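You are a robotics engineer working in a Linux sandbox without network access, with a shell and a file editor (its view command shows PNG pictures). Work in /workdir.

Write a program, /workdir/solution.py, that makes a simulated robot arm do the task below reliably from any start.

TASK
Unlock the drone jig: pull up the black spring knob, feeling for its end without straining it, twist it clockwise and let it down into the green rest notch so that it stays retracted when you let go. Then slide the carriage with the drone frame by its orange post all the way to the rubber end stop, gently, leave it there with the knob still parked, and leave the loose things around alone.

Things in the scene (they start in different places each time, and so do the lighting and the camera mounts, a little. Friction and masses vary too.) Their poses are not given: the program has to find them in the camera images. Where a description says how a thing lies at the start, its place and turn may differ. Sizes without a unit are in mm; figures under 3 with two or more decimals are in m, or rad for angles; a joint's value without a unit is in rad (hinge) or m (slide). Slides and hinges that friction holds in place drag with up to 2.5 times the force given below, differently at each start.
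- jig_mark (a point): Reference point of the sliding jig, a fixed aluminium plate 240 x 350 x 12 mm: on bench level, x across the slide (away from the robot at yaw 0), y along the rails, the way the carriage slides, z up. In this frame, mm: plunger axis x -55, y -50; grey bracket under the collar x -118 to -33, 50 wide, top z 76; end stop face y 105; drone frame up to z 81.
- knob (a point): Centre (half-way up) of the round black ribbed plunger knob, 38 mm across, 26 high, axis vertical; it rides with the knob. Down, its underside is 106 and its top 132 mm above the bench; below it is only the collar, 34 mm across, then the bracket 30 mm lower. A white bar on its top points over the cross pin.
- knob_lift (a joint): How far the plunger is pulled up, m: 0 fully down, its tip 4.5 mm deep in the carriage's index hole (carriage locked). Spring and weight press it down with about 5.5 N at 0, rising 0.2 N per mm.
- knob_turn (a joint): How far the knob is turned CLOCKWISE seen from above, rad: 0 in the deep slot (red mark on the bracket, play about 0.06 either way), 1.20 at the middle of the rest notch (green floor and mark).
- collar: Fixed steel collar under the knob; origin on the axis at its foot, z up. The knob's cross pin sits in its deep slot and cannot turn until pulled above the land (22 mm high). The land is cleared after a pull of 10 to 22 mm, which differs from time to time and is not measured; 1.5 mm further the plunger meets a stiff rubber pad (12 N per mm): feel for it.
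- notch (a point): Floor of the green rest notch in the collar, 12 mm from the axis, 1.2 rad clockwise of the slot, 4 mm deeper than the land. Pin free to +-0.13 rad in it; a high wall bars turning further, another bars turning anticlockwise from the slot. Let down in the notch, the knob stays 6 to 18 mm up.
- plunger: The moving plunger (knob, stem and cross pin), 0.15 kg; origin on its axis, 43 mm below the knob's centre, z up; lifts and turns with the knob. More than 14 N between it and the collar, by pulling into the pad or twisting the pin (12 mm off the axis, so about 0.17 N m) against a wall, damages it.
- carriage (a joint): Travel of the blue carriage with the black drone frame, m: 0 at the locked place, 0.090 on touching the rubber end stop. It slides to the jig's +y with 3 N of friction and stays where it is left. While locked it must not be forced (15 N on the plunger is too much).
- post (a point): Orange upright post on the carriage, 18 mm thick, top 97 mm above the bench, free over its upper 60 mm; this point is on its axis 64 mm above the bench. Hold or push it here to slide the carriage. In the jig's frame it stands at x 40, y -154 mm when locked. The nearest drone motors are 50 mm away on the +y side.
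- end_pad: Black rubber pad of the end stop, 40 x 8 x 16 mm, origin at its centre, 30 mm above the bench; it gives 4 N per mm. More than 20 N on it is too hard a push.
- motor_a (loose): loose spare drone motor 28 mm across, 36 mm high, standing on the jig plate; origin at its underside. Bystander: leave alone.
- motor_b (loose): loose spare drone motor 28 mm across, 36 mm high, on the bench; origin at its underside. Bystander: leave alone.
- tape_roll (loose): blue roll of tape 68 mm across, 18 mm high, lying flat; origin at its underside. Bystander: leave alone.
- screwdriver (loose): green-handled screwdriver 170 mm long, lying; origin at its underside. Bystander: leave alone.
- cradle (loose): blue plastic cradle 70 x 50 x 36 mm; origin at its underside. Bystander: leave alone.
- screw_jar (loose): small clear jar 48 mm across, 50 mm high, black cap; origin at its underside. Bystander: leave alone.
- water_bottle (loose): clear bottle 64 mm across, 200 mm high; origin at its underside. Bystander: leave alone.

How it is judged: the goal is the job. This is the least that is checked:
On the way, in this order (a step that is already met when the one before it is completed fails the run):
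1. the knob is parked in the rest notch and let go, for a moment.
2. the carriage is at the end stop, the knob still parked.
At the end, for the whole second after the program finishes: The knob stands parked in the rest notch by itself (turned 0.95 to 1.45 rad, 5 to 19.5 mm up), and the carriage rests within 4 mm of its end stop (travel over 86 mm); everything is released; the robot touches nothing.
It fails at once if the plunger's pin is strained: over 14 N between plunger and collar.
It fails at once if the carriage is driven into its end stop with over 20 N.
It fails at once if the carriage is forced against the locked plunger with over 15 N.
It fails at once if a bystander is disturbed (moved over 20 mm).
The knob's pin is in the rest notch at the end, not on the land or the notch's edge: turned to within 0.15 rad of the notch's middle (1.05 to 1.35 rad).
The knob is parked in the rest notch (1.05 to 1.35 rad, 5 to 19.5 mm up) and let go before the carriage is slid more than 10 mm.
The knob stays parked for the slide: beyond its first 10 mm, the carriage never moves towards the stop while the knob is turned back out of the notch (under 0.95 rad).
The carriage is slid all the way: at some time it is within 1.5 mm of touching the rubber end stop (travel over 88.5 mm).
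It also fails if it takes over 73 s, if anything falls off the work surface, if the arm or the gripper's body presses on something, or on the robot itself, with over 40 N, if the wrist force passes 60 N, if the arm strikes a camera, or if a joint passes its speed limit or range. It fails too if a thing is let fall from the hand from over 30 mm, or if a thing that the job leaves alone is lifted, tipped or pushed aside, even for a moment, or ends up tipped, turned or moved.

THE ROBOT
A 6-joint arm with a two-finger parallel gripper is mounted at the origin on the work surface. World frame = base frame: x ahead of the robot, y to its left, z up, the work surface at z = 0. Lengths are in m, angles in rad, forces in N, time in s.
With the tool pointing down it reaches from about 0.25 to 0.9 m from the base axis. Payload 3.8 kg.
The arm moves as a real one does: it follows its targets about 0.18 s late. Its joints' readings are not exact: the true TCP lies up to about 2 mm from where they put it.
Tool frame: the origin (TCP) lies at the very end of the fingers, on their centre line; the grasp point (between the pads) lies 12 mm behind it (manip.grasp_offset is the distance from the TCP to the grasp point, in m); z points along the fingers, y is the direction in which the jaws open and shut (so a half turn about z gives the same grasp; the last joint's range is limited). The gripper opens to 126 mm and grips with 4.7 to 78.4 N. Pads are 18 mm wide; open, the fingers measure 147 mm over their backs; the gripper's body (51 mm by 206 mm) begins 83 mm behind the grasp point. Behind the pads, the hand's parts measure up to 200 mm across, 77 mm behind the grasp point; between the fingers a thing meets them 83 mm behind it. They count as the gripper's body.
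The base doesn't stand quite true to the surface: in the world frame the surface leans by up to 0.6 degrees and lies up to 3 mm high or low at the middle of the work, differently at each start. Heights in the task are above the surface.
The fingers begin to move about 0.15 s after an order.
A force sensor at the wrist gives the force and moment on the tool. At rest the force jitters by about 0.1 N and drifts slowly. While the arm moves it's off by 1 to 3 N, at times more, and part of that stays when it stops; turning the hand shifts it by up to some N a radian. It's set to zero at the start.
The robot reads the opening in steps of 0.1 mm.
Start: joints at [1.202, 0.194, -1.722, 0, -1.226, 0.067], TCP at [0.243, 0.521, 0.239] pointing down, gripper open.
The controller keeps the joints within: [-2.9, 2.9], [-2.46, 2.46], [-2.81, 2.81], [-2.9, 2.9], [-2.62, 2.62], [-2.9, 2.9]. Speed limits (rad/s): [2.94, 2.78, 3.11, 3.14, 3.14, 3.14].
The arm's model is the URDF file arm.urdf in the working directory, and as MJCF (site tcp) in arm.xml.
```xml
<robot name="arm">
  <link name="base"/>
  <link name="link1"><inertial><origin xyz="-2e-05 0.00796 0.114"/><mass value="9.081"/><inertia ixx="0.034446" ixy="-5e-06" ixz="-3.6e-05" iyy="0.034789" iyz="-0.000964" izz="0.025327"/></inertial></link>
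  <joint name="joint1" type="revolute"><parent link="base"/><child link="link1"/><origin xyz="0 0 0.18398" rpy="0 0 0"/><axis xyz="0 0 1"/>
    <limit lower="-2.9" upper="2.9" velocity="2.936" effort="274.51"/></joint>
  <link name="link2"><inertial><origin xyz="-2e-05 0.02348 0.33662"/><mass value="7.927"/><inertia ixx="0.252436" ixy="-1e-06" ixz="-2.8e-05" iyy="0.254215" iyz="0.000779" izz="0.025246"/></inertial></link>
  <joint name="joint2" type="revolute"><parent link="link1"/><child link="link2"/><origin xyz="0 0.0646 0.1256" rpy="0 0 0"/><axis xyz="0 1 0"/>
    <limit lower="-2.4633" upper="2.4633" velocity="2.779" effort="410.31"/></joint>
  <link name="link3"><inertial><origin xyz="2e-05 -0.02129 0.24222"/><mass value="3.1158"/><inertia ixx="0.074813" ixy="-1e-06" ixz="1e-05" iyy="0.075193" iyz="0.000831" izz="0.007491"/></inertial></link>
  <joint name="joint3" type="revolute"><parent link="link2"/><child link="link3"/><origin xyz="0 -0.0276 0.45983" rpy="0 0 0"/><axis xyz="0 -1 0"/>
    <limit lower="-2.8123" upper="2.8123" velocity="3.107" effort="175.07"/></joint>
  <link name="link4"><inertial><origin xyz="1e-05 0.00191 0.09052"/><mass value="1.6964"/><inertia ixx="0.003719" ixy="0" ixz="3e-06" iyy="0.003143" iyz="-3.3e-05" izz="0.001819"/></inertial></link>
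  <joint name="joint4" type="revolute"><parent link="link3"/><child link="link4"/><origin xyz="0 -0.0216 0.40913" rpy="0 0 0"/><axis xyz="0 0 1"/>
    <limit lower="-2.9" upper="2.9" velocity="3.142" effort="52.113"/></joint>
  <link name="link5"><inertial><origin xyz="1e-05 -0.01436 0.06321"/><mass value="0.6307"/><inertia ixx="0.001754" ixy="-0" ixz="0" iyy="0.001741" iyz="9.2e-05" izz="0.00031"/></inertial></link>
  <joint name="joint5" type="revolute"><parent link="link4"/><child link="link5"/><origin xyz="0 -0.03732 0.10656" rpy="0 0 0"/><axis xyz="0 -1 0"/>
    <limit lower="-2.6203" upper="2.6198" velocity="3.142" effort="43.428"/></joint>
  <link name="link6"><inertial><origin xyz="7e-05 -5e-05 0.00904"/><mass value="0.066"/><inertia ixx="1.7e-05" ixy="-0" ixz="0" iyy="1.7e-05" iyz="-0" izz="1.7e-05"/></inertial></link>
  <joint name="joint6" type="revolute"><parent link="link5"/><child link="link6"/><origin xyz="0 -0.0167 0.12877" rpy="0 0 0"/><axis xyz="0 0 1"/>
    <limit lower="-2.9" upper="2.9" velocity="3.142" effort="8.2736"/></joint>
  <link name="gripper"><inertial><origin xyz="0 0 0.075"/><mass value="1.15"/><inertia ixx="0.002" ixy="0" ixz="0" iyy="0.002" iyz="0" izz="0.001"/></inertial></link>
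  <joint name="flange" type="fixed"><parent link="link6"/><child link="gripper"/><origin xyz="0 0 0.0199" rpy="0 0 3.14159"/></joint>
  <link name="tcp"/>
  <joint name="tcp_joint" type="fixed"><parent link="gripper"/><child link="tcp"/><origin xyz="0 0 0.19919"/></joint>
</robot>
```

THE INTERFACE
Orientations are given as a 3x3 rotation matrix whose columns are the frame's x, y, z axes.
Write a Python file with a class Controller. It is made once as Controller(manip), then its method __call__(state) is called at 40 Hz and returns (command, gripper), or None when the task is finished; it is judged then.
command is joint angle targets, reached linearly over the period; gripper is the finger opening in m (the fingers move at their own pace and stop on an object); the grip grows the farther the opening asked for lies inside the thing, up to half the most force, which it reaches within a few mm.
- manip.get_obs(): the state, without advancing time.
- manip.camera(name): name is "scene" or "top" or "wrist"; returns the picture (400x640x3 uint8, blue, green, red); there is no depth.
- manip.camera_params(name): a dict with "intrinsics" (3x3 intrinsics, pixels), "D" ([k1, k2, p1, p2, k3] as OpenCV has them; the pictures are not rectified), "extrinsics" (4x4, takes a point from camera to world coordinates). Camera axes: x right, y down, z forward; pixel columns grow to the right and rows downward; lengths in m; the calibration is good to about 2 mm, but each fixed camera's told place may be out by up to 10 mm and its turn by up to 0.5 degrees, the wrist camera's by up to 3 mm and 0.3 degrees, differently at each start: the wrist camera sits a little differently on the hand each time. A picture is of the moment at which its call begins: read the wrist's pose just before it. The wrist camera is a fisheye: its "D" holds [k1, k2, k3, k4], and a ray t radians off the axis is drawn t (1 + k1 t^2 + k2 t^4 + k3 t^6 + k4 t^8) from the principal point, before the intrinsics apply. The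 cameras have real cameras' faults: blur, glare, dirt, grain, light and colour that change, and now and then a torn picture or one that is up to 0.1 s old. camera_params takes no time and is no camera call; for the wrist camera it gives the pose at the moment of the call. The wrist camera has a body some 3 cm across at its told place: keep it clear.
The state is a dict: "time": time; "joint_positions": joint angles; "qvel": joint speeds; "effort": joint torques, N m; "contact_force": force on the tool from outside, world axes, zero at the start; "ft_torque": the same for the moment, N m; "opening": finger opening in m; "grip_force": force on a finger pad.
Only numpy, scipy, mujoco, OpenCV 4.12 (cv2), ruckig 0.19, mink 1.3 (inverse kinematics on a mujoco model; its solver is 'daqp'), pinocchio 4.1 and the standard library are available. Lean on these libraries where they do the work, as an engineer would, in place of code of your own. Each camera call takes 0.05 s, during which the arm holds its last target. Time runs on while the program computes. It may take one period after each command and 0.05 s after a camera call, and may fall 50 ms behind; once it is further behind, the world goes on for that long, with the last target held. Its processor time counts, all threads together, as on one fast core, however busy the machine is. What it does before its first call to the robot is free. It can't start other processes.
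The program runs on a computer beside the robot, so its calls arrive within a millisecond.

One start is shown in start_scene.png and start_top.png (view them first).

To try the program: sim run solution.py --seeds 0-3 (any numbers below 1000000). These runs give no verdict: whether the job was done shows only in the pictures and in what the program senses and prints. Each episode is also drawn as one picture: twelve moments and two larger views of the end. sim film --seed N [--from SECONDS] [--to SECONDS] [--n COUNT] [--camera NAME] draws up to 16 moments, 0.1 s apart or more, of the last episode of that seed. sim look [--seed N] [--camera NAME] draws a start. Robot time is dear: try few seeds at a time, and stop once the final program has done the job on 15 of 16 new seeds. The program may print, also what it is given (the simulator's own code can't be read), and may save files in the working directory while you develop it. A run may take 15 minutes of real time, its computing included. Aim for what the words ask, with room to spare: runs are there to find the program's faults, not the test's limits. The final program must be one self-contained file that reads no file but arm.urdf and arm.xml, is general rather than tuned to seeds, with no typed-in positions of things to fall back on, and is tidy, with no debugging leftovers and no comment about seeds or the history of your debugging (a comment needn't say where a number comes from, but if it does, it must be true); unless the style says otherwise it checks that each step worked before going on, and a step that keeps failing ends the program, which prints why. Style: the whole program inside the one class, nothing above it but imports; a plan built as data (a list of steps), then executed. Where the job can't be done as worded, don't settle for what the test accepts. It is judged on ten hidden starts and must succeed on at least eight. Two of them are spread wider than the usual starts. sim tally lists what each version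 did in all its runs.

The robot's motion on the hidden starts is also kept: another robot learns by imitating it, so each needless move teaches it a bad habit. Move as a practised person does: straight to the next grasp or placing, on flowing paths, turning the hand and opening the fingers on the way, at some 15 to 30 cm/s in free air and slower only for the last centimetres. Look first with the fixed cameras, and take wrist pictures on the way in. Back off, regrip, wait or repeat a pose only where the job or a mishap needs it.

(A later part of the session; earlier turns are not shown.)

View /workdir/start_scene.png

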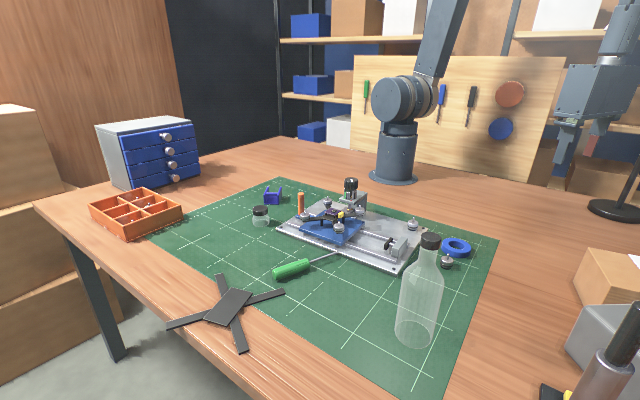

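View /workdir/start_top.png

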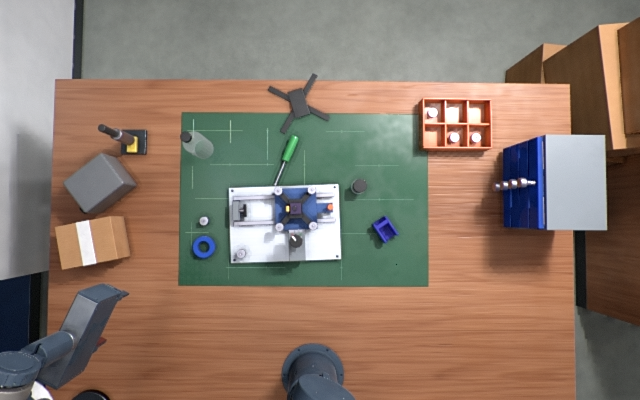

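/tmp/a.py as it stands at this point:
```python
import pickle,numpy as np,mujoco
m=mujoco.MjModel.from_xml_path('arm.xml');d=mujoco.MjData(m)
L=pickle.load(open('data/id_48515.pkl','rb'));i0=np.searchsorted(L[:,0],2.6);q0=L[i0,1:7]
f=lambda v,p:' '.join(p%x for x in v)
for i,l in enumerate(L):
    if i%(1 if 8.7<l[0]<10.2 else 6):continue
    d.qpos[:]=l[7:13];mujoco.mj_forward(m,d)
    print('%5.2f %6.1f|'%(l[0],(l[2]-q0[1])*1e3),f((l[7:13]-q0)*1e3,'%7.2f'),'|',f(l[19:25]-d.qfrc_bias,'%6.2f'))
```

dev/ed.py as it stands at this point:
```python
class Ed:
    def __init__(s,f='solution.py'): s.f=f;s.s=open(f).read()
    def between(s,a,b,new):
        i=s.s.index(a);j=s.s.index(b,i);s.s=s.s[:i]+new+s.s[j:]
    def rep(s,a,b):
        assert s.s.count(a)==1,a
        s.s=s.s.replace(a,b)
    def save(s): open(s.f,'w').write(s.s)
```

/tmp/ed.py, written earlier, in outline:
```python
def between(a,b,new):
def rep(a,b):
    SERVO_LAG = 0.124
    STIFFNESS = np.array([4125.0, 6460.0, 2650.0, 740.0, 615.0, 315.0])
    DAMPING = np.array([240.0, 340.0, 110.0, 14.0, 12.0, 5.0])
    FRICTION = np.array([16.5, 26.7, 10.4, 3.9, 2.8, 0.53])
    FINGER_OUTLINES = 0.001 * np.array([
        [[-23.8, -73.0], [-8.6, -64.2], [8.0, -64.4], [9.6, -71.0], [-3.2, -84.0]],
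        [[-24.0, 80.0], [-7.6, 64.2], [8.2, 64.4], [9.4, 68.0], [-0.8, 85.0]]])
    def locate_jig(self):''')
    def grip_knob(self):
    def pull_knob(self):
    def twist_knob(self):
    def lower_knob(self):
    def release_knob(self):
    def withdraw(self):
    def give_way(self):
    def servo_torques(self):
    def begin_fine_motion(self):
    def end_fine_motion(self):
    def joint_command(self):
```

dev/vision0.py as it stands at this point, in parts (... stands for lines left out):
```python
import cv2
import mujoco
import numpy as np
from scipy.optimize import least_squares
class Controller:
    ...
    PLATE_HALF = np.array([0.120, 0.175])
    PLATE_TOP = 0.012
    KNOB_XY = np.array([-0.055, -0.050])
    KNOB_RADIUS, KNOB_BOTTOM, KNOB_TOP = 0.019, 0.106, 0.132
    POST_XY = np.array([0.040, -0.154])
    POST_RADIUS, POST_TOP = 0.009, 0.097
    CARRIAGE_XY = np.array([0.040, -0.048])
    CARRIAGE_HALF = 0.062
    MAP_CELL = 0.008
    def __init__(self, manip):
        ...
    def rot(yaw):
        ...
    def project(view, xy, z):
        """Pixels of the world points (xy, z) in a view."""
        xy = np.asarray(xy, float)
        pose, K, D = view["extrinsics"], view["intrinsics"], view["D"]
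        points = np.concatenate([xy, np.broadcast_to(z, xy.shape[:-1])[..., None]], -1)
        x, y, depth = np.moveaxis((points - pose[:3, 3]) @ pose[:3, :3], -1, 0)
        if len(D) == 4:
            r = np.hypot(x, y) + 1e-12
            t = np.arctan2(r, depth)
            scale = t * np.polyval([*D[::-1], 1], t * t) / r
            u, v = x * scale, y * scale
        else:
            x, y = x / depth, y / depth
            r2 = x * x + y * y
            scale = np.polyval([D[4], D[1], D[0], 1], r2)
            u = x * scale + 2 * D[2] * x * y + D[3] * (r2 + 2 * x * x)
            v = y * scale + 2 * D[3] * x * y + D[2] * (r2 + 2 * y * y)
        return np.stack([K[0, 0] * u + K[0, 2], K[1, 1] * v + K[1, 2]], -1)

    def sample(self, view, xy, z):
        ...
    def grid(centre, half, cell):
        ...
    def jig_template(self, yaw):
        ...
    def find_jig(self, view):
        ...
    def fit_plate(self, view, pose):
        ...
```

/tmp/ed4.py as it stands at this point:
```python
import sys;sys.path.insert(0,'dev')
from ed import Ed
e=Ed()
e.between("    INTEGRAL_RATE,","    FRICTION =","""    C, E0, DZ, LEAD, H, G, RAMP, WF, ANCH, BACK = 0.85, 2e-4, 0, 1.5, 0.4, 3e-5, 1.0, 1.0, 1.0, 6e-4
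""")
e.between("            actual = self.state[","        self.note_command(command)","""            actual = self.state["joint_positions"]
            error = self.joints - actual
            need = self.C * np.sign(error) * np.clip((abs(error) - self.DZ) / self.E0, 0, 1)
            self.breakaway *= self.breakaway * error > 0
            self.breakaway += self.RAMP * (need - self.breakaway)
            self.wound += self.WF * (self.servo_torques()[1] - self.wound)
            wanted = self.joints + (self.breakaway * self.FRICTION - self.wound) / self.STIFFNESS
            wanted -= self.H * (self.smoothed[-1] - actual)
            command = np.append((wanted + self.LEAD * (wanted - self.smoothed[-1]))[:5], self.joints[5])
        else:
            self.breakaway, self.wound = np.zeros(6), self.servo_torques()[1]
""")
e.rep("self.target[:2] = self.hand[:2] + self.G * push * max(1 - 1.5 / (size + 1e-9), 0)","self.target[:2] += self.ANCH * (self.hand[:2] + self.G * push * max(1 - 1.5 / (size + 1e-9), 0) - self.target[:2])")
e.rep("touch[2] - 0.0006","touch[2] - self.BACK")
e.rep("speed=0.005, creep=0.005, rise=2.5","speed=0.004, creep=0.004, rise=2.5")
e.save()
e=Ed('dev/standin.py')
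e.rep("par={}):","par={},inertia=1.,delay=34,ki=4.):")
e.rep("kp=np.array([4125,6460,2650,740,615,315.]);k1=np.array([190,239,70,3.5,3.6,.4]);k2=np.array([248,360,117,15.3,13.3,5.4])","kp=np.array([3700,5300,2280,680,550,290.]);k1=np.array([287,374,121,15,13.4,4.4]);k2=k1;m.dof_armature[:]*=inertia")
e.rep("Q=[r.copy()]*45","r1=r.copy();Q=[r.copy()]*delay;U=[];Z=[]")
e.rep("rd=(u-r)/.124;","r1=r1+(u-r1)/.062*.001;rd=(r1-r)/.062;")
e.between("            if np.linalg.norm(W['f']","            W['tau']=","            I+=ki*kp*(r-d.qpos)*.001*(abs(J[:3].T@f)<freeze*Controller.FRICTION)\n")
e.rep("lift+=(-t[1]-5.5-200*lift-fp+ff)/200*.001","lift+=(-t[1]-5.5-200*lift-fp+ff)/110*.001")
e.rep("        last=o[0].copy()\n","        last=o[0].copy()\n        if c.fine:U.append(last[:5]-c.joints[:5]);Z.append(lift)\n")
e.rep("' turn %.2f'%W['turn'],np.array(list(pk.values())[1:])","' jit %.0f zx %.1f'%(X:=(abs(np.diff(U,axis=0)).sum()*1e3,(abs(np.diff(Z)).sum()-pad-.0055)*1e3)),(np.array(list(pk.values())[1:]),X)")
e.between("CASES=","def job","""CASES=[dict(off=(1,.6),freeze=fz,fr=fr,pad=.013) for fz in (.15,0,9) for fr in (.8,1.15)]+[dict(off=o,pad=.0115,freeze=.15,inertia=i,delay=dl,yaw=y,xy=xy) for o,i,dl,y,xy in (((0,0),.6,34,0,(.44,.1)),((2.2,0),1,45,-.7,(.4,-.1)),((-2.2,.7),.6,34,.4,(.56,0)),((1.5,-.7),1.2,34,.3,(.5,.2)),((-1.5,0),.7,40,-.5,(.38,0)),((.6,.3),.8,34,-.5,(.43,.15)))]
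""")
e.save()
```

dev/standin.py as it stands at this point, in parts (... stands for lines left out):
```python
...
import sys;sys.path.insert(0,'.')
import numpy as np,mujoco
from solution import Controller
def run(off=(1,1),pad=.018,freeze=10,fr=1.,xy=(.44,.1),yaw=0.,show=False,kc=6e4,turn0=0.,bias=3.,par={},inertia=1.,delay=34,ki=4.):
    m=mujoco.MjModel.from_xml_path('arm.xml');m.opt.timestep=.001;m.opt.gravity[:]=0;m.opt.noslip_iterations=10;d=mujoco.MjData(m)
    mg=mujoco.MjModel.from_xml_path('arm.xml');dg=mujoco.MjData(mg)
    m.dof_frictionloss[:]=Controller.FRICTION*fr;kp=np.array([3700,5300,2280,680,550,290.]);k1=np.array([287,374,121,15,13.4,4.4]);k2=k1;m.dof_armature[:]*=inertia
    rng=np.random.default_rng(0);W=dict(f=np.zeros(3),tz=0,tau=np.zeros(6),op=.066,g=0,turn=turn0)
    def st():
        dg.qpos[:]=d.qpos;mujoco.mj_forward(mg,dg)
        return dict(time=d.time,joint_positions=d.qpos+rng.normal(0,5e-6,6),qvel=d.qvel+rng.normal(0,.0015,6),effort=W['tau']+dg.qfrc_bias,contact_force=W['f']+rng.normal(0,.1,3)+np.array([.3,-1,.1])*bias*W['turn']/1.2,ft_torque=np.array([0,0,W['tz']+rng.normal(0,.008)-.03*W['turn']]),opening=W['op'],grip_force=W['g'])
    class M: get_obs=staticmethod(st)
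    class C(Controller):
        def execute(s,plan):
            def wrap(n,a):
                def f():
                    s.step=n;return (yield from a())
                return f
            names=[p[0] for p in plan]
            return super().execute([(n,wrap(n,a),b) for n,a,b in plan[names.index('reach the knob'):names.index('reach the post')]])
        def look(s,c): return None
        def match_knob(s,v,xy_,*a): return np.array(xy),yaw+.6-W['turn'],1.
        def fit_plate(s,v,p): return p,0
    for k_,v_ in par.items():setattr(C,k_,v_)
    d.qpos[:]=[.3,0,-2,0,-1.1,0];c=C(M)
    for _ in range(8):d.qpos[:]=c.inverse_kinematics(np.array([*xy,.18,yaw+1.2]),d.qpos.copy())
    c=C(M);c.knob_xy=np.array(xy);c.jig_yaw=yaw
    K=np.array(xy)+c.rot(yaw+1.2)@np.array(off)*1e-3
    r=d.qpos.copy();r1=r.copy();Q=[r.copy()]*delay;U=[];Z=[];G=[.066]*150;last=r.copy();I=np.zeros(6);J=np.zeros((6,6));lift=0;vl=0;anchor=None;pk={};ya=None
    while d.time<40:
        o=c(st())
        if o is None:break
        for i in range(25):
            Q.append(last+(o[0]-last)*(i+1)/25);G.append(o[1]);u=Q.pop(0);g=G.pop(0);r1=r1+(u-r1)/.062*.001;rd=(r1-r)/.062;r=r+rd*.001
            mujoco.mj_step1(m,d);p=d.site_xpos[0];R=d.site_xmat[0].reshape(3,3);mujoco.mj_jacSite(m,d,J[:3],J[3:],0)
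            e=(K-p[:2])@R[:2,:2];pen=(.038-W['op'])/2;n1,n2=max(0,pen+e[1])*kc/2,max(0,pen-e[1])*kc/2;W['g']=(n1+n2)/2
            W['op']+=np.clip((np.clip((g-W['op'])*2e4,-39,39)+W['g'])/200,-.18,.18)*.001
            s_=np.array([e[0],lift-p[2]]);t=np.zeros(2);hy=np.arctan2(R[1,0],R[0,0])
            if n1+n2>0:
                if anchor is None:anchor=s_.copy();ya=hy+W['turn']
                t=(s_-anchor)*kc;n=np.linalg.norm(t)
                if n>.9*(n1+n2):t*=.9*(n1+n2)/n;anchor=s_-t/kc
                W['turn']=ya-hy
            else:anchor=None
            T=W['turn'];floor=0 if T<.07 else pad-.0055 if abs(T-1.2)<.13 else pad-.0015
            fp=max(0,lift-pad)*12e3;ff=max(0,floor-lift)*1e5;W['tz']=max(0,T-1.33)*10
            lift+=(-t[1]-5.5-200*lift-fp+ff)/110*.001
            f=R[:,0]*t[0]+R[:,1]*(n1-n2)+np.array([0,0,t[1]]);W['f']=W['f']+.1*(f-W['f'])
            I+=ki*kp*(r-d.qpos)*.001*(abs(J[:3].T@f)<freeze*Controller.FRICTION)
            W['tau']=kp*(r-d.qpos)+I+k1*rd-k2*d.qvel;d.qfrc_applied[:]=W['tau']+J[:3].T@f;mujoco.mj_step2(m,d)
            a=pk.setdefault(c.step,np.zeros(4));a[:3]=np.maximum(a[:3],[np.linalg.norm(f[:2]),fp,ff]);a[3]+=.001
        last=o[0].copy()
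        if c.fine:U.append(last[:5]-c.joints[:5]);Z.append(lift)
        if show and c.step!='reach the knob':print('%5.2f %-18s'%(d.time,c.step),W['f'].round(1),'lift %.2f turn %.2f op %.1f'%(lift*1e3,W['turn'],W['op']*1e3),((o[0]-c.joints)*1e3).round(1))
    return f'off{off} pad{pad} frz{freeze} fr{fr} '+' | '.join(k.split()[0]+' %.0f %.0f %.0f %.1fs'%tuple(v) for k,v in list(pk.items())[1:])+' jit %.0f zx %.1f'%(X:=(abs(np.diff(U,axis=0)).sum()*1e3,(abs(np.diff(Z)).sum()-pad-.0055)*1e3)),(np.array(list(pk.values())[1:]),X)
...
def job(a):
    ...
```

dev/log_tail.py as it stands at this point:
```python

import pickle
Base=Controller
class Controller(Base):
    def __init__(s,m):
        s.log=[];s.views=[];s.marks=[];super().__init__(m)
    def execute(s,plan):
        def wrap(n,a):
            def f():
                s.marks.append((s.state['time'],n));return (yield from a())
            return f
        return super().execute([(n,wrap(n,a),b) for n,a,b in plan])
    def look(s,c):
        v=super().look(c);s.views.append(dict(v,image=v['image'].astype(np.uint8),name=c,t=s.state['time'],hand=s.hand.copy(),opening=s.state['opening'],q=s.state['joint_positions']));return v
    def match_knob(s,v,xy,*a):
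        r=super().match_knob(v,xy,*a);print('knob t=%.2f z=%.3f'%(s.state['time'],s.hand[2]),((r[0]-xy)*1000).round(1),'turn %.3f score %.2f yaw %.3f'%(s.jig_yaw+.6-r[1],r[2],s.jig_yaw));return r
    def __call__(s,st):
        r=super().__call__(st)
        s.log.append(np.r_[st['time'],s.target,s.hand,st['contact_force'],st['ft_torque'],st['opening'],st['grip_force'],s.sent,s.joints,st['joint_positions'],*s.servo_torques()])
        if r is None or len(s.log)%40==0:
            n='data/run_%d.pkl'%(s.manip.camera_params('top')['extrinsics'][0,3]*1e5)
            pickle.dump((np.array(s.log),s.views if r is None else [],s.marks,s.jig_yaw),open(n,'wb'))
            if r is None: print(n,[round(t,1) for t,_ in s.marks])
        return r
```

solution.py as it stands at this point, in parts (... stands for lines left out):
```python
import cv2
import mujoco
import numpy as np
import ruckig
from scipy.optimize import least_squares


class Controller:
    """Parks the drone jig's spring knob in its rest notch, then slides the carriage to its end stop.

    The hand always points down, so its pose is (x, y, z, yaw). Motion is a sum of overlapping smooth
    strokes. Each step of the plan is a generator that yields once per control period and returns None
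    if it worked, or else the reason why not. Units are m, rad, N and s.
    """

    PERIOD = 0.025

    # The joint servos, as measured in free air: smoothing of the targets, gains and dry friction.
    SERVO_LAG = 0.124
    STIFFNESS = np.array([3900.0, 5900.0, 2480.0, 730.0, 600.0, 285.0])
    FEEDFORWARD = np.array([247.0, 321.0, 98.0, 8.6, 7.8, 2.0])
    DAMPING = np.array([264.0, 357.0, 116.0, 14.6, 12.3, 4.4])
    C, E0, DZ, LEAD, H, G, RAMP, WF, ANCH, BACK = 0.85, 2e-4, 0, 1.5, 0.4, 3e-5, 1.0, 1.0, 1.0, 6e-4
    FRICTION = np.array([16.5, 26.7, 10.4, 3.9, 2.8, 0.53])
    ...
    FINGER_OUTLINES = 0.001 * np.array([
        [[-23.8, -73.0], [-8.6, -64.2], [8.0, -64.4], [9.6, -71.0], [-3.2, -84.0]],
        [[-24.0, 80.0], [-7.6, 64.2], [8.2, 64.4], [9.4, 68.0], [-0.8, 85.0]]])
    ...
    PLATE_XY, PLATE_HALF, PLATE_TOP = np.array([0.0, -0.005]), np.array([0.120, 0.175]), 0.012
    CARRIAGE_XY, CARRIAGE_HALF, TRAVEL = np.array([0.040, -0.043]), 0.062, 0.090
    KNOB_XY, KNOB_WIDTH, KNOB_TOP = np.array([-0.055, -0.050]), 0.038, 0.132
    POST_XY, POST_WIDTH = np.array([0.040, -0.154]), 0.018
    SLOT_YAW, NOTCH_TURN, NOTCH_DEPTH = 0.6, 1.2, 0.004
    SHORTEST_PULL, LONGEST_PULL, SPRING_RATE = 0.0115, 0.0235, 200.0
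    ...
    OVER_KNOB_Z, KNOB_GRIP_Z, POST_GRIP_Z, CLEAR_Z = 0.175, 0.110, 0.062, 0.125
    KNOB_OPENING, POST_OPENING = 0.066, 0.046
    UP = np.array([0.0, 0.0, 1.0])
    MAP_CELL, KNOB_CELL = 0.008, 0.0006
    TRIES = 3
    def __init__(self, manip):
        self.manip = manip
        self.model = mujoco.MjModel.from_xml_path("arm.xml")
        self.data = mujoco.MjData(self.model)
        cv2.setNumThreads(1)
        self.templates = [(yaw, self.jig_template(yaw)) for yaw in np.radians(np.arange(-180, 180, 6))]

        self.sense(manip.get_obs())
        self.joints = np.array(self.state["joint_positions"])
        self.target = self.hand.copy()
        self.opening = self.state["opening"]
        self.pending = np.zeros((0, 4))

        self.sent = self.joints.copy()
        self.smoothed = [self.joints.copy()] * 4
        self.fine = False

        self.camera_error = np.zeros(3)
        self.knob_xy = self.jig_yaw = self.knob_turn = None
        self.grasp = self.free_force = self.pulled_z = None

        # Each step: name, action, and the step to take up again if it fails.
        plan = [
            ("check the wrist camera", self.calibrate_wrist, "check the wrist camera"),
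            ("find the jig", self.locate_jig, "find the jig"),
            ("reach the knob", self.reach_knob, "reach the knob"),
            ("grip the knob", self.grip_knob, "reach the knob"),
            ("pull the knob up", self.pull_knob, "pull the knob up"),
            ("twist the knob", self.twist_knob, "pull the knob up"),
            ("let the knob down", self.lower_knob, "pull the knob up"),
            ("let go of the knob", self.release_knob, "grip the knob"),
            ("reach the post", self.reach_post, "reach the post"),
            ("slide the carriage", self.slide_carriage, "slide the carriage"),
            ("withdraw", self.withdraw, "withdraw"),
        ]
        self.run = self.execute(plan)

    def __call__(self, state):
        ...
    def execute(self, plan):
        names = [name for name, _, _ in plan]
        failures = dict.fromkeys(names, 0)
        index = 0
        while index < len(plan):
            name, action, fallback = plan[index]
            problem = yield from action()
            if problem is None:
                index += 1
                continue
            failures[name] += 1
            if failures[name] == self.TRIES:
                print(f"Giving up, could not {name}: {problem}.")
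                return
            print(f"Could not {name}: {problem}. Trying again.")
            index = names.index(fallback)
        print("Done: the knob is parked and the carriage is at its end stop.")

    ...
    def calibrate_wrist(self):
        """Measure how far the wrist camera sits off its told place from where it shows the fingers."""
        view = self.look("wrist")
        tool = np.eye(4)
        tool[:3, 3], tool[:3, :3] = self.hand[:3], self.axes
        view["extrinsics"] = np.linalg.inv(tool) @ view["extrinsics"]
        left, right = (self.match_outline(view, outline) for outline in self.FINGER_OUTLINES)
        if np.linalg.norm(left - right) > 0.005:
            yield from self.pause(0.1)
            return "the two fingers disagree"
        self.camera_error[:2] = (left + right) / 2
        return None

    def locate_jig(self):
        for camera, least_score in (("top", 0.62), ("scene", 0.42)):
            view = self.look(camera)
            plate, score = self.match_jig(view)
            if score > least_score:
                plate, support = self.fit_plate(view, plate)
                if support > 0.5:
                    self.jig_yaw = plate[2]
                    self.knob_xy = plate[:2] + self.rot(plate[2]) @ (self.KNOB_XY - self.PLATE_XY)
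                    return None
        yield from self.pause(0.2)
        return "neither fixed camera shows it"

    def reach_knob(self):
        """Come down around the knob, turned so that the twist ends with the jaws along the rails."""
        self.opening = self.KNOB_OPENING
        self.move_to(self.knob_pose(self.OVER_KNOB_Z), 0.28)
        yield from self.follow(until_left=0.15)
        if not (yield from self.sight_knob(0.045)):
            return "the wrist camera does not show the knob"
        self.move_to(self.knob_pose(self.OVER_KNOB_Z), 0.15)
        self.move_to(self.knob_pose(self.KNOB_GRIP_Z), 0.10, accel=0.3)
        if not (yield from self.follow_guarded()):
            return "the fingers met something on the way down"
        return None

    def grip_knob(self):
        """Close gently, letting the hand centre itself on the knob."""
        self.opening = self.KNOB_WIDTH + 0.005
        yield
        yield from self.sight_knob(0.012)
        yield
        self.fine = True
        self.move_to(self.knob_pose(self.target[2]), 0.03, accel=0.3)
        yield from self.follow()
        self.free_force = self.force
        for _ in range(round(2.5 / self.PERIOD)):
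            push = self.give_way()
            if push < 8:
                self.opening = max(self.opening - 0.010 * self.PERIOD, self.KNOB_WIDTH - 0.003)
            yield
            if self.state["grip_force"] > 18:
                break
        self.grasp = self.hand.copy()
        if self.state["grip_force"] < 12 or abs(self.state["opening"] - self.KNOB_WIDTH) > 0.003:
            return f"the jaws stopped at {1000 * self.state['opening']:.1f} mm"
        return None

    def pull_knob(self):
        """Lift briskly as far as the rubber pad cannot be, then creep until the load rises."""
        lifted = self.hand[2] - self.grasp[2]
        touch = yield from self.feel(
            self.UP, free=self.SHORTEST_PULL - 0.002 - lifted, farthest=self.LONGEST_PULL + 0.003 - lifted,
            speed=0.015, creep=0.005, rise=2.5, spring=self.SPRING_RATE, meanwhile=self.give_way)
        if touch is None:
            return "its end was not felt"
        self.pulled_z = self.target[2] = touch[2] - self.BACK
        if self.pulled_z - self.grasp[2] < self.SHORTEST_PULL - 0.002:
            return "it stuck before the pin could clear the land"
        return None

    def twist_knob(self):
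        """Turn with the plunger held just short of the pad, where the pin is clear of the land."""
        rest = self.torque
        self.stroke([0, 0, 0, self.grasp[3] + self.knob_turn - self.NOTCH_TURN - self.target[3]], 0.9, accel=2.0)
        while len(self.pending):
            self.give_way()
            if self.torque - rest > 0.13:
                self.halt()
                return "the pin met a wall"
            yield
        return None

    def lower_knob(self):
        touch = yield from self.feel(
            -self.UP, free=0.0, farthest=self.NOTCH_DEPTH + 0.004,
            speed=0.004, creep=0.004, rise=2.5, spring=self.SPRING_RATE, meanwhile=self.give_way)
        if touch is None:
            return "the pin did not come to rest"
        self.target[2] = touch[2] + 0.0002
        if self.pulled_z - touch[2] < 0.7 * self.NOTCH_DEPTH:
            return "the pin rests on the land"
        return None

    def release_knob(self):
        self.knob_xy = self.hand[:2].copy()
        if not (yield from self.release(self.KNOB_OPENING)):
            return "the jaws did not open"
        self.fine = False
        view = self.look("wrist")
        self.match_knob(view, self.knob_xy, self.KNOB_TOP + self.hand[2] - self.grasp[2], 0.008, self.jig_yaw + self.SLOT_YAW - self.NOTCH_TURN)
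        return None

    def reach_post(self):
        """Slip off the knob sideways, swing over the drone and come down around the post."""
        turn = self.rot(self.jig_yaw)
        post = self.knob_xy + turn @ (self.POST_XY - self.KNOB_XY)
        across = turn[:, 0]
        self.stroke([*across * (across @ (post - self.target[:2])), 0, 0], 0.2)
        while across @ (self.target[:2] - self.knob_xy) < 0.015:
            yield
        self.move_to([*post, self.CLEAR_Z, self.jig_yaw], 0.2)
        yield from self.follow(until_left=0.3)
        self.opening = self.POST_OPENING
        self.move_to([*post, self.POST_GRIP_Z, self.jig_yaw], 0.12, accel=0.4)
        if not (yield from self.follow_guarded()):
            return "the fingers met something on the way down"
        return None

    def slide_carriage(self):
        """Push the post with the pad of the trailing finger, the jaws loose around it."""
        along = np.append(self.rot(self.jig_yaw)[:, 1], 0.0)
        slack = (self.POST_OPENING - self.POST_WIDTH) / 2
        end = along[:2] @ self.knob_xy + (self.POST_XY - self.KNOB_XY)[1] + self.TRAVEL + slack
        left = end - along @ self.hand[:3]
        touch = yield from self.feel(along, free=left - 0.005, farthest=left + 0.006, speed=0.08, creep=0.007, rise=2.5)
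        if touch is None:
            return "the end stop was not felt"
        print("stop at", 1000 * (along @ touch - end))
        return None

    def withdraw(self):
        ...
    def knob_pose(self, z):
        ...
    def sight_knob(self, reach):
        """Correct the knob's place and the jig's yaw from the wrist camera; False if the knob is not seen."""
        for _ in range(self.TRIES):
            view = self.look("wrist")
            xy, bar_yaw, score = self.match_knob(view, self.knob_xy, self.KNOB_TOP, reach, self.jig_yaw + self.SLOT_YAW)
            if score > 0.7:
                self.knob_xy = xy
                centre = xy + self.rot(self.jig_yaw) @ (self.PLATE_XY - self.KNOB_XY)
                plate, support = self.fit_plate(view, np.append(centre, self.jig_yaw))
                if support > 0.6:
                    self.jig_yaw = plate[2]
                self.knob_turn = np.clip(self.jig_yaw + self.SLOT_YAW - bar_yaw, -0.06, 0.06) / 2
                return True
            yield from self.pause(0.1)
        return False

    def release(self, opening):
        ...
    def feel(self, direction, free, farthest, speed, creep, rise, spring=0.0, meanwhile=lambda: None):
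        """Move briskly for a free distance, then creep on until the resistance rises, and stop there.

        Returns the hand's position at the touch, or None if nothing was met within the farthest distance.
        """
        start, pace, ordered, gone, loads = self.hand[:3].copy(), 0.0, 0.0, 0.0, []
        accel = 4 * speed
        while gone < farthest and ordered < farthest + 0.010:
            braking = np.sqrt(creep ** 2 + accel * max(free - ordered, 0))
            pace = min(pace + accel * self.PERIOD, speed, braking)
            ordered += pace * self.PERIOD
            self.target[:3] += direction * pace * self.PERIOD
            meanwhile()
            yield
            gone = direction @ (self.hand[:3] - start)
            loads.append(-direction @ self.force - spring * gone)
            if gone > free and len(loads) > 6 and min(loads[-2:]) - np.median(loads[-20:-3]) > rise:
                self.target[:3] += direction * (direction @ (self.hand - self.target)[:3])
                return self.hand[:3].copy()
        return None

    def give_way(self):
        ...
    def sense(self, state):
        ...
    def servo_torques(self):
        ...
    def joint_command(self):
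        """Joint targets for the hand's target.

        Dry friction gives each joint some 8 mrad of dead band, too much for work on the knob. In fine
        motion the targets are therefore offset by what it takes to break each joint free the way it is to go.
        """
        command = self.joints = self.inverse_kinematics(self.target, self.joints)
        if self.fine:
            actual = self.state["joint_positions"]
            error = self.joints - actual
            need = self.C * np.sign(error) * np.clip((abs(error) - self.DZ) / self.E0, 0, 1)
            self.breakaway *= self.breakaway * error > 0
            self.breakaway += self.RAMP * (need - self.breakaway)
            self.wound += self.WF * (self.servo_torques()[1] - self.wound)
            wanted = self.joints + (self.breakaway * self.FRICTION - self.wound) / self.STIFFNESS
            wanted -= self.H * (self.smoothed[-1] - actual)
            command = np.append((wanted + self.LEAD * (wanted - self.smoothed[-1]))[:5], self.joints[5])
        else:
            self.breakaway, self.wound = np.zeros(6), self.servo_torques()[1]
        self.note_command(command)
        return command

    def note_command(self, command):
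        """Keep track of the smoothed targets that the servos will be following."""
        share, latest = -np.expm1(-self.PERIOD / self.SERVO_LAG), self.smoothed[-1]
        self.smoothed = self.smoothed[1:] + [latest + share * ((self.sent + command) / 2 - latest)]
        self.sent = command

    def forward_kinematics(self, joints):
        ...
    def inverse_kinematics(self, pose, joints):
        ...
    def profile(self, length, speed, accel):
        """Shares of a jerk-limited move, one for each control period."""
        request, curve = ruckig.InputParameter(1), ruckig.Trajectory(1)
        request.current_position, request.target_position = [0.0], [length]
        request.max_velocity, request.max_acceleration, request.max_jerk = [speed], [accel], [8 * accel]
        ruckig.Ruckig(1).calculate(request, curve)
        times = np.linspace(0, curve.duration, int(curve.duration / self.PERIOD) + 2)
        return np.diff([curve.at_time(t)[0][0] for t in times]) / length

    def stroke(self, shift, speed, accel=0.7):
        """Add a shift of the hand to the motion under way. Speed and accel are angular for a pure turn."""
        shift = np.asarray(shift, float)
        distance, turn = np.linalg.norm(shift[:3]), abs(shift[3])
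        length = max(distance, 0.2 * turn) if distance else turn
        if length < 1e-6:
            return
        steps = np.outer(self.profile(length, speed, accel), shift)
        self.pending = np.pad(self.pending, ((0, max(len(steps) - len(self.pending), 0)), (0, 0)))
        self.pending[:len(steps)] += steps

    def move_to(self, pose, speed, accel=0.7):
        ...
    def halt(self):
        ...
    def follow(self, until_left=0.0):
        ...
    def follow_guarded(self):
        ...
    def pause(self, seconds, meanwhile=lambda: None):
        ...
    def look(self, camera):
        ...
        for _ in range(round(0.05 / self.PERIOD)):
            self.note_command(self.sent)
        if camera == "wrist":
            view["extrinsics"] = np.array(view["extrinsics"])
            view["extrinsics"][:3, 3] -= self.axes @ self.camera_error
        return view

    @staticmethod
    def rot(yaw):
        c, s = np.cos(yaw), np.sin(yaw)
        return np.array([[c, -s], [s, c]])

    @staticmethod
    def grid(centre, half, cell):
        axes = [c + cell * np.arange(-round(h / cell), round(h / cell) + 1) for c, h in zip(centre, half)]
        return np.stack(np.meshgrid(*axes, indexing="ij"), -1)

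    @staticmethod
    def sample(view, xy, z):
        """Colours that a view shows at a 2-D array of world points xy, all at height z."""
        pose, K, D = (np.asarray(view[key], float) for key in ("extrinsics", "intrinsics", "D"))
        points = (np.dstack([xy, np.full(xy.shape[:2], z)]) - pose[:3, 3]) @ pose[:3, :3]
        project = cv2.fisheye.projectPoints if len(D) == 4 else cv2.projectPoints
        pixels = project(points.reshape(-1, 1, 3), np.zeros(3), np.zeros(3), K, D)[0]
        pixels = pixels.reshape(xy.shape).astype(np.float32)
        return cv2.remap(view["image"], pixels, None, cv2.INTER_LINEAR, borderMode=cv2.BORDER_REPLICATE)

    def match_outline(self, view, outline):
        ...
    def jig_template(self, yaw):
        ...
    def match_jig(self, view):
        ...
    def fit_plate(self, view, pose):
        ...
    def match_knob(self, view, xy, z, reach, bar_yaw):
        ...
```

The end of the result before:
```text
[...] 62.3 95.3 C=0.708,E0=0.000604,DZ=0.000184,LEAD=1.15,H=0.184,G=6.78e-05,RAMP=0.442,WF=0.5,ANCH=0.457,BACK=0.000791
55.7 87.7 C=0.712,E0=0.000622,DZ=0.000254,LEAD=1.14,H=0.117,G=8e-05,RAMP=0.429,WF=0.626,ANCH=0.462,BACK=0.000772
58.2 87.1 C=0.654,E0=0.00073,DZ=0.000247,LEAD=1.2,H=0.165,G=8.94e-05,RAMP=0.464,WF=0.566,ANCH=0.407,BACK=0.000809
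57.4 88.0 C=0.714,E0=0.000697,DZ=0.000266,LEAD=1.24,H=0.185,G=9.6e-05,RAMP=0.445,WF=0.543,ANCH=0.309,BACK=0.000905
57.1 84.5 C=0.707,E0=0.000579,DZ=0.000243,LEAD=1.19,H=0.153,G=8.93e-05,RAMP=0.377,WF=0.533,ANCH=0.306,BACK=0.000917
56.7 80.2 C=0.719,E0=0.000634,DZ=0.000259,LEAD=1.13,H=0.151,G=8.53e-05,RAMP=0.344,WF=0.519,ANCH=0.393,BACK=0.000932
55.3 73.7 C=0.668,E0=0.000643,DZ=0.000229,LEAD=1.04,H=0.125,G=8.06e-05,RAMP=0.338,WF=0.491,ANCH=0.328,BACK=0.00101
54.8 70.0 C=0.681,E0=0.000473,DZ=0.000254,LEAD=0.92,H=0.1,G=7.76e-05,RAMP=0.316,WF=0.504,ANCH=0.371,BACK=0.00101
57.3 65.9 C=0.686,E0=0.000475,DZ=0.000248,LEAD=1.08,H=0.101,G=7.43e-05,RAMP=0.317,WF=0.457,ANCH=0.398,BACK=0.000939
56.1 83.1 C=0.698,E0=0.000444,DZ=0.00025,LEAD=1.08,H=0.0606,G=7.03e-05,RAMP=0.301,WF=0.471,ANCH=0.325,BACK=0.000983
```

```bash
cd /workdir; cp solution.py dev/v2.py; cat > /tmp/head.py <<'E'
import cv2
import mink
import mujoco
import numpy as np
import ruckig
from scipy.optimize import least_squares


class Controller:
    """Parks the drone jig's spring knob in its rest notch, then slides the carriage to its end stop.

    The hand always points down, so its pose is (x, y, z, yaw). Motion in free air is a sum of overlapping
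    smooth strokes. Each step of the plan is a generator that yields once per control period and returns
    None if it worked, or else the reason why not. Units are m, rad, N and s.
    """

    PERIOD, CAMERA_TIME = 0.025, 0.05
    TRIES = 3
    UP = np.array([0.0, 0.0, 1.0])

    # The joint servos, as measured in free air: smoothing of the targets, gains and dry friction.
    SERVO_LAG = 0.124
    STIFFNESS = np.array([3900.0, 5900.0, 2480.0, 730.0, 600.0, 285.0])
    FEEDFORWARD = np.array([247.0, 321.0, 98.0, 8.6, 7.8, 2.0])
    DAMPING = np.array([264.0, 357.0, 116.0, 14.6, 12.3, 4.4])
    FRICTION = np.array([16.5, 26.7, 10.4, 3.9, 2.8, 0.53])

    # Outlines of the wide-open fingers, cast from the wrist camera's told place on the tool's x-y plane.
    FINGER_OUTLINES = 0.001 * np.array([
        [[-23.8, -73.0], [-8.6, -64.2], [8.0, -64.4], [9.6, -71.0], [-3.2, -84.0]],
        [[-24.0, 80.0], [-7.6, 64.2], [8.2, 64.4], [9.4, 68.0], [-0.8, 85.0]]])

    # The jig, in its own frame.
    PLATE_XY, PLATE_HALF, PLATE_TOP = np.array([0.0, -0.005]), np.array([0.120, 0.175]), 0.012
    CARRIAGE_XY, CARRIAGE_HALF, TRAVEL = np.array([0.040, -0.043]), 0.062, 0.090
    KNOB_XY, KNOB_WIDTH, KNOB_TOP = np.array([-0.055, -0.050]), 0.038, 0.132
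    POST_XY, POST_WIDTH = np.array([0.040, -0.154]), 0.018
    SLOT_YAW, NOTCH_TURN, NOTCH_DEPTH = 0.6, 1.2, 0.004
    SHORTEST_PULL, LONGEST_PULL, PAD_GAP, SPRING_RATE = 0.0115, 0.0235, 0.0015, 200.0

    # Heights of the fingertips and openings of the jaws.
    OVER_KNOB_Z, KNOB_GRIP_Z, POST_PUSH_Z, CLEAR_Z = 0.175, 0.110, 0.062, 0.125
    WIDE_OPENING, POST_OPENING = 0.066, 0.028

    # Resolution of the searches for the jig and for the knob.
    MAP_CELL, KNOB_CELL = 0.008, 0.0005

    def __init__(self, manip):
        cv2.setNumThreads(1)
        self.manip = manip
        self.model = mujoco.MjModel.from_xml_path("arm.xml")
        self.data = mujoco.MjData(self.model)
        self.arm = mink.Configuration(self.model)
        self.tcp_task = mink.FrameTask("tcp", "site", position_cost=1.0, orientation_cost=1.0)
        self.templates = [(yaw, self.jig_template(yaw)) for yaw in np.radians(np.arange(-180, 180, 6))]

        self.sense(manip.get_obs())
        self.sent = np.array(self.state["joint_positions"])
        self.smoothed = [self.sent] * 4
        self.arm.update(self.sent)
        self.target = self.hand.copy()
        self.pending = np.zeros((0, 4))
        self.opening = self.state["opening"]
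        self.fine = False
        self.breakaway, self.wound = np.zeros(6), np.zeros(6)

        self.camera_error = np.zeros(3)
        self.knob_xy = self.jig_yaw = self.parked_yaw = None
        self.grip_z = self.pad_z = self.free_force = self.hanging_load = None

        # Each step: its name, its action, and the step to take up again if it fails.
        plan = [
            ("calibrate the wrist camera", self.calibrate_wrist, "calibrate the wrist camera"),
            ("find the jig", self.locate_jig, "find the jig"),
            ("reach the knob", self.reach_knob, "reach the knob"),
            ("grip the knob", self.grip_knob, "reach the knob"),
            ("pull the knob up", self.pull_knob, "pull the knob up"),
            ("twist the knob", self.twist_knob, "pull the knob up"),
            ("let the knob down", self.lower_knob, "pull the knob up"),
            ("leave the knob parked", self.release_knob, "leave the knob parked"),
            ("reach the post", self.reach_post, "reach the post"),
            ("slide the carriage", self.slide_carriage, "slide the carriage"),
            ("withdraw", self.withdraw, "withdraw"),
        ]
        self.run = self.execute(plan)

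    def __call__(self, state):
        self.sense(state)
        try:
            next(self.run)
        except StopIteration:
            return None
        self.target += self.pending[:1].sum(0)
        self.pending = self.pending[1:]
        return self.joint_command(), self.opening

    def execute(self, plan):
        names = [name for name, _, _ in plan]
        failures = dict.fromkeys(names, 0)
        index = 0
        while index < len(plan):
            name, action, fallback = plan[index]
            problem = yield from action()
            if problem is None:
                index += 1
                continue
            failures[name] += 1
            if failures[name] == self.TRIES:
                print(f"Giving up, could not {name}: {problem}.")
                return
            print(f"Could not {name}: {problem}. Trying again.")
            index = names.index(fallback)
        print("Done: the knob is parked and the carriage is at its end stop.")

    # ---------------------------------------------------------------- steps

    def calibrate_wrist(self):
        """Measure how far the wrist camera sits off its told place from where it shows the fingers."""
        view = self.look("wrist")
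        tool = np.eye(4)
        tool[:3, 3], tool[:3, :3] = self.hand[:3], self.axes
        view["extrinsics"] = np.linalg.inv(tool) @ view["extrinsics"]
        left, right = (self.match_outline(view, outline) for outline in self.FINGER_OUTLINES)
        if np.linalg.norm(left - right) > 0.005:
            yield from self.pause(0.1)
            return "the two fingers disagree"
        self.camera_error[:2] = (left + right) / 2
        return None

    def locate_jig(self):
        for camera, least_score in (("top", 0.62), ("scene", 0.42)):
            view = self.look(camera)
            plate, score = self.match_jig(view)
            if score > least_score:
                plate, support = self.fit_plate(view, plate)
                if support > 0.5:
                    self.jig_yaw = plate[2]
                    self.knob_xy = plate[:2] + self.rot(plate[2]) @ (self.KNOB_XY - self.PLATE_XY)
                    return None
        yield from self.pause(0.2)
        return "neither fixed camera shows it"

    def reach_knob(self):
        """Come down around the knob, turned so that the twist ends with the jaws along the rails."""
        self.opening = self.WIDE_OPENING
        self.move_to(self.knob_pose(self.OVER_KNOB_Z), 0.28)
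        yield from self.follow(until_left=0.15)
        if not (yield from self.sight_knob(0.045)):
            return "the wrist camera does not show it"
        self.move_to(self.knob_pose(self.OVER_KNOB_Z), 0.15)
        self.move_to(self.knob_pose(self.KNOB_GRIP_Z), 0.10, accel=0.3)
        if not (yield from self.follow_guarded()):
            return "the fingers met something on the way down"
        return None

    def grip_knob(self):
        """Centre the hand from a last picture while the jaws close gently."""
        self.opening = self.KNOB_WIDTH + 0.008
        yield from self.pause(0.15)
        yield from self.sight_knob(0.010)
        self.fine, self.free_force = True, self.force
        for _ in range(round(2.0 / self.PERIOD)):
            self.opening = max(self.opening - 0.012 * self.PERIOD, self.KNOB_WIDTH - 0.003)
            if self.state["grip_force"] < 0.1:
                self.free_force = self.free_force + 0.1 * (self.force - self.free_force)
                self.lean(2 * (self.knob_xy - self.hand[:2]))
                self.grip_z = self.hand[2]
            else:
                self.give_way()
                self.target[2] = self.grip_z + 0.001
            yield
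            if self.state["grip_force"] > 18 and abs(self.state["opening"] - self.KNOB_WIDTH) < 0.003:
                self.opening = self.KNOB_WIDTH - 0.003
                return None
        problem = f"the jaws stopped at {1000 * self.state['opening']:.1f} mm"
        yield from self.release()
        return problem

    def pull_knob(self):
        """Lift briskly as far as the rubber pad cannot be, then creep until the load rises."""
        lifted = self.hand[2] - self.grip_z
        self.hanging_load = yield from self.feel(
            self.UP, free=self.SHORTEST_PULL - 0.0015 - lifted, farthest=self.LONGEST_PULL + 0.003 - lifted,
            speed=0.015, creep=0.005, spring=self.SPRING_RATE)
        if self.hanging_load is None:
            return "its end was not felt"
        self.pad_z = self.hand[2]
        self.target[2] -= 0.001
        if self.pad_z - self.grip_z < self.SHORTEST_PULL - 0.001:
            return "it stuck before the pin could clear the land"
        return None

    def twist_knob(self):
        """Turn with the plunger held at the pad, where the pin is clear of the land."""
        rest = self.torque
        self.stroke([0, 0, 0, self.parked_yaw - self.target[3]], 0.9, accel=2.0)
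        while len(self.pending):
            self.give_way()
            if self.torque - rest > 0.13:
                self.halt()
                return "the pin met a wall"
            yield
        return None

    def lower_knob(self):
        """Lower until the collar takes the load; the depth tells the notch from the land."""
        load = yield from self.feel(
            -self.UP, free=0.0, farthest=self.PAD_GAP + self.NOTCH_DEPTH + 0.003,
            speed=0.004, creep=0.004, spring=self.SPRING_RATE, least_load=-self.hanging_load)
        if load is None:
            return "the pin did not come to rest"
        if self.pad_z - self.hand[2] < self.PAD_GAP + self.NOTCH_DEPTH / 2:
            self.parked_yaw -= 0.1
            return "the pin rests on the land"
        return None

    def release_knob(self):
        self.knob_xy = self.hand[:2].copy()
        if not (yield from self.release()):
            return "the jaws did not open"
        notch_yaw = self.jig_yaw + self.SLOT_YAW - self.NOTCH_TURN
        top = self.KNOB_TOP + self.hand[2] - self.grip_z
        _, bar_yaw, score = self.match_knob(self.look("wrist"), self.knob_xy, top, 0.008, notch_yaw)
        if score < 0.7:
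            print("The knob was felt to seat, but the wrist camera cannot confirm it.")
        elif abs(bar_yaw - notch_yaw) > 0.2:
            return "its bar does not point at the notch"
        return None

    def reach_post(self):
        """Slip off the knob sideways, swing over the drone and come down loosely around the post."""
        turn = self.rot(self.jig_yaw)
        post = self.knob_xy + turn @ (self.POST_XY - self.KNOB_XY)
        across = turn[:, 0]
        self.opening = self.WIDE_OPENING
        self.stroke([*across * (across @ (post - self.target[:2])), 0, 0], 0.2)
        while across @ (self.target[:2] - self.knob_xy) < 0.015:
            yield
        self.move_to([*post, self.CLEAR_Z, self.jig_yaw], 0.2)
        yield from self.follow(until_left=0.3)
        self.opening = (self.WIDE_OPENING + self.POST_OPENING) / 2
        self.move_to([*post, self.POST_PUSH_Z, self.jig_yaw], 0.12, accel=0.4)
        if not (yield from self.follow_guarded(until_left=0.05)):
            return "the fingers met something on the way down"
        self.opening = self.POST_OPENING
        return None

    def slide_carriage(self):
        """Push the post with the pad of the trailing finger, so that arm and rails do not fight."""
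        along = np.append(self.rot(self.jig_yaw)[:, 1], 0.0)
        slack = (self.POST_OPENING - self.POST_WIDTH) / 2
        end = along[:2] @ self.knob_xy + (self.POST_XY - self.KNOB_XY)[1] + self.TRAVEL + slack
        left = end - along @ self.hand[:3]
        load = yield from self.feel(along, free=left - 0.004, farthest=left + 0.006, speed=0.08, creep=0.007)
        if load is None:
            return "the end stop was not felt"
        if along @ self.hand[:3] < end - 0.003:
            return "it stuck short of the end stop"
        return None

    def withdraw(self):
        self.opening = self.WIDE_OPENING
        yield from self.pause(0.05)
        self.move_to([*self.target[:2], self.CLEAR_Z, self.target[3]], 0.18)
        yield from self.follow()
        yield from self.pause(0.2)
        if self.hand[2] < self.CLEAR_Z - 0.010 or self.state["grip_force"] > 0.5:
            return "the hand is not clear of the post"
        return None

    # ---------------------------------------------------------------- skills

    def knob_pose(self, z):
        return [*self.knob_xy, z, self.jig_yaw + self.NOTCH_TURN]

    def sight_knob(self, reach):
        """Correct the knob's place and the jig's yaw from the wrist camera; False if the knob is not seen."""
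        for _ in range(self.TRIES):
            view = self.look("wrist")
            slot_yaw = self.jig_yaw + self.SLOT_YAW
            xy, bar_yaw, score = self.match_knob(view, self.knob_xy, self.KNOB_TOP, reach, slot_yaw)
            if score > 0.7:
                self.knob_xy = xy
                centre = xy + self.rot(self.jig_yaw) @ (self.PLATE_XY - self.KNOB_XY)
                plate, support = self.fit_plate(view, np.append(centre, self.jig_yaw))
                if support > 0.6:
                    self.jig_yaw = plate[2]
                # The bar's reading is about as uncertain as the pin's play, so it gets half the weight.
                play = np.clip(self.jig_yaw + self.SLOT_YAW - bar_yaw, -0.06, 0.06)
                self.parked_yaw = self.jig_yaw + play / 2
                return True
            yield from self.pause(0.1)
        return False

    def release(self):
        self.opening = self.WIDE_OPENING
        for _ in range(round(1.5 / self.PERIOD)):
            yield
            if self.state["opening"] > self.KNOB_WIDTH + 0.010 and self.state["grip_force"] < 1:
                self.fine = False
                return True
        return False

    def feel(self, direction, free, farthest, speed, creep, spring=0.0, least_load=-np.inf):
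        """Move briskly for a free distance, then creep on until the resistance rises, and stop there.

        A spring's even rise is discounted, and so is any rise below least_load. A jam stops the move
        anywhere. Returns the load just before the touch, or None if nothing was met.
        """
        touch_rise, jam_rise = 2.5, 14.0
        start, pace, ordered, gone = self.hand[:3].copy(), 0.0, 0.0, 0.0
        accel, loads, result = 4 * speed, [], None
        while result is None and gone < farthest and ordered < farthest + 0.010:
            braking = np.sqrt(creep ** 2 + accel * max(free - ordered, 0))
            pace = min(pace + accel * self.PERIOD, speed, braking)
            ordered += pace * self.PERIOD
            self.target[:3] += direction * pace * self.PERIOD
            if self.fine:
                self.give_way()
            yield
            gone = direction @ (self.hand[:3] - start)
            loads.append(max(-direction @ self.force - spring * gone, least_load))
            if len(loads) > 6:
                now, before = min(loads[-2:]), np.median(loads[-20:-3])
                idle = -direction @ self.free_force if self.fine else np.median(loads[:5])
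                if (gone > free and now - before > touch_rise) or now - idle > jam_rise:
                    result = before + spring * gone
        self.target[:3] += direction * (direction @ (self.hand - self.target)[:3])
        return result

    def give_way(self):
        """Yield to sideways force, so that the hand follows the knob's axis."""
        push = (self.force - self.free_force)[:2]
        self.lean(8e-5 * push * (1 - 1.5 / max(np.linalg.norm(push), 1.5)))

    def lean(self, offset):
        """Ease the sideways target towards an offset from where the hand really is."""
        self.target[:2] += 0.35 * (self.hand[:2] + offset - self.target[:2])

    # ---------------------------------------------------------------- motion

    def profile(self, length, speed, accel):
        """Shares of a jerk-limited move, one for each control period."""
        request, curve = ruckig.InputParameter(1), ruckig.Trajectory(1)
        request.current_position, request.target_position = [0.0], [length]
        request.max_velocity, request.max_acceleration, request.max_jerk = [speed], [accel], [8 * accel]
        ruckig.Ruckig(1).calculate(request, curve)
        times = np.linspace(0, curve.duration, int(curve.duration / self.PERIOD) + 2)
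        return np.diff([curve.at_time(t)[0][0] for t in times]) / length

    def stroke(self, shift, speed, accel=0.7):
        """Add a shift of the hand to the motion under way. Speed and accel are angular for a pure turn."""
        shift = np.asarray(shift, float)
        distance, turn = np.linalg.norm(shift[:3]), abs(shift[3])
        length = max(distance, 0.2 * turn) if distance else turn
        if length < 1e-6:
            return
        steps = np.outer(self.profile(length, speed, accel), shift)
        self.pending = np.pad(self.pending, ((0, max(len(steps) - len(self.pending), 0)), (0, 0)))
        self.pending[:len(steps)] += steps

    def move_to(self, pose, speed, accel=0.7):
        self.stroke(pose - self.target - self.pending.sum(0), speed, accel)

    def halt(self):
        self.pending = self.pending[:0]
        self.target = self.hand.copy()

    def follow(self, until_left=0.0):
        while len(self.pending) * self.PERIOD > until_left:
            yield

    def follow_guarded(self, until_left=0.0):
        """Follow the motion under way; halt and give False if the hand is pushed up."""
        rest = self.force[2]
        for _ in self.follow(until_left):
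            yield
            if self.force[2] - rest > 8:
                self.halt()
                return False
        return True

    def pause(self, seconds):
        for _ in range(round(seconds / self.PERIOD)):
            yield

    # ---------------------------------------------------------------- joints

    def sense(self, state):
        self.state = state
        self.data.qpos[:] = state["joint_positions"]
        mujoco.mj_forward(self.model, self.data)
        tcp = self.data.site("tcp")
        self.axes = tcp.xmat.reshape(3, 3).copy()
        self.hand = np.append(tcp.xpos, np.arctan2(self.axes[1, 0], self.axes[0, 0]))
        self.force = np.array(state["contact_force"])
        self.torque = state["ft_torque"][2]

    def inverse_kinematics(self, pose):
        down = mink.SO3.from_rpy_radians(np.pi, 0.0, pose[3])
        self.tcp_task.set_target(mink.SE3.from_rotation_and_translation(down, pose[:3]))
        for _ in range(2):
            velocity = mink.solve_ik(self.arm, [self.tcp_task], self.PERIOD, "daqp")
            self.arm.integrate_inplace(velocity, self.PERIOD)
        return self.arm.q

    def joint_command(self):
        """Joint targets for the hand's target.

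        Dry friction gives the first five joints some 8 mrad of dead band, too much for work on the knob.
        In fine motion their targets are offset to cancel what the servos' integrators have wound up, and
        to supply most of the torque that breaks each joint free; all of it would make them hunt.
        """
        joints, actual = self.inverse_kinematics(self.target), self.state["joint_positions"]
        self.wound += 0.5 * (self.integrator_torque() - self.wound)
        error = joints - actual
        needed = 0.7 * self.FRICTION * np.sign(error) * np.interp(abs(error), (0.00025, 0.0007), (0, 1))
        self.breakaway[self.breakaway * error < 0] = 0.0
        self.breakaway += 0.3 * (needed - self.breakaway)
        if self.fine:
            latest = self.smoothed[-1]
            wanted = joints + (self.breakaway - self.wound) / self.STIFFNESS - 0.1 * (latest - actual)
            joints[:5] = (2 * wanted - latest)[:5]
        self.note_command(joints)
        return joints

    def note_command(self, joints):
        """Keep track of the smoothed targets that the servos will be following."""
        share, latest = -np.expm1(-self.PERIOD / self.SERVO_LAG), self.smoothed[-1]
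        self.smoothed = self.smoothed[1:] + [latest + share * ((self.sent + joints) / 2 - latest)]
        self.sent = joints

    def integrator_torque(self):
        """The motor torque that neither gravity nor the servos' other terms account for."""
        before, now, after = self.smoothed[:3]
        spring = self.STIFFNESS * (now - self.state["joint_positions"])
        damper = self.FEEDFORWARD * (after - before) / (2 * self.PERIOD) - self.DAMPING * self.state["qvel"]
        return self.state["effort"] - self.data.qfrc_bias - spring - damper

    # ---------------------------------------------------------------- vision

    def look(self, camera):
        """A picture together with the camera's parameters at that moment."""
        view = {key: np.array(value, float) for key, value in self.manip.camera_params(camera).items()}
        view["image"] = self.manip.camera(camera).astype(np.float32)
        if camera == "wrist":
            view["extrinsics"][:3, 3] -= self.axes @ self.camera_error
        for _ in range(round(self.CAMERA_TIME / self.PERIOD)):
            self.note_command(self.sent)
        return view

E
python - <<'E'
s=open('dev/v2.py').read()
t=s[s.index("    @staticmethod\n    def rot"):].replace('(np.asarray(view[key], float) for key in ("extrinsics", "intrinsics", "D"))','view["extrinsics"], view["intrinsics"], view["D"]')
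open('solution.py','w').write(open('/tmp/head.py').read()+t)
import sys;sys.path.insert(0,'dev')
from ed import Ed
e=Ed('dev/standin.py');e.rep(",d.qpos.copy())",")");e.rep("return np.array(xy),yaw","return np.array(xy)+(s.hand[2]>.15)*np.array([.001,-.0012]),yaw");e.save()
e=Ed('dev/log_tail.py');e.rep("s.joints,st['joint_positions'],*s.servo_torques()","s.arm.q,st['joint_positions'],st['effort']-s.data.qfrc_bias,s.wound");e.save()
E
OMP_NUM_THREADS=1 python dev/standin.py ""
```

```text
per step: lateral, pad, floor peak N, time

multiprocessing.pool.RemoteTraceback: 
"""
Traceback (most recent call last):
  File "/workdir/dev/standin.py", line 61, in job
    with contextlib.redirect_stdout(b):r=run(**a)
                                         ~~~^^^^^
  File "/workdir/dev/standin.py", line 54, in run
    if c.fine:U.append(last[:5]-c.joints[:5]);Z.append(lift)
                                ^^^^^^^^
AttributeError: 'C' object has no attribute 'joints'
"""

The above exception was the direct cause of the following exception:

Traceback (most recent call last):
  File "/workdir/dev/standin.py", line 69, in <module>
    for r in P.map(job,[dict(c,par=eval('dict(%s)'%a)) for c in CASES]):print(' ',r[0])
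             ~~~~~^^^^^^^^^^^^^^^^^^^^^^^^^^^^^^^^^^^^^^^^^^^^^^^^^^^^^
AttributeError: 'C' object has no attribute 'joints'
```

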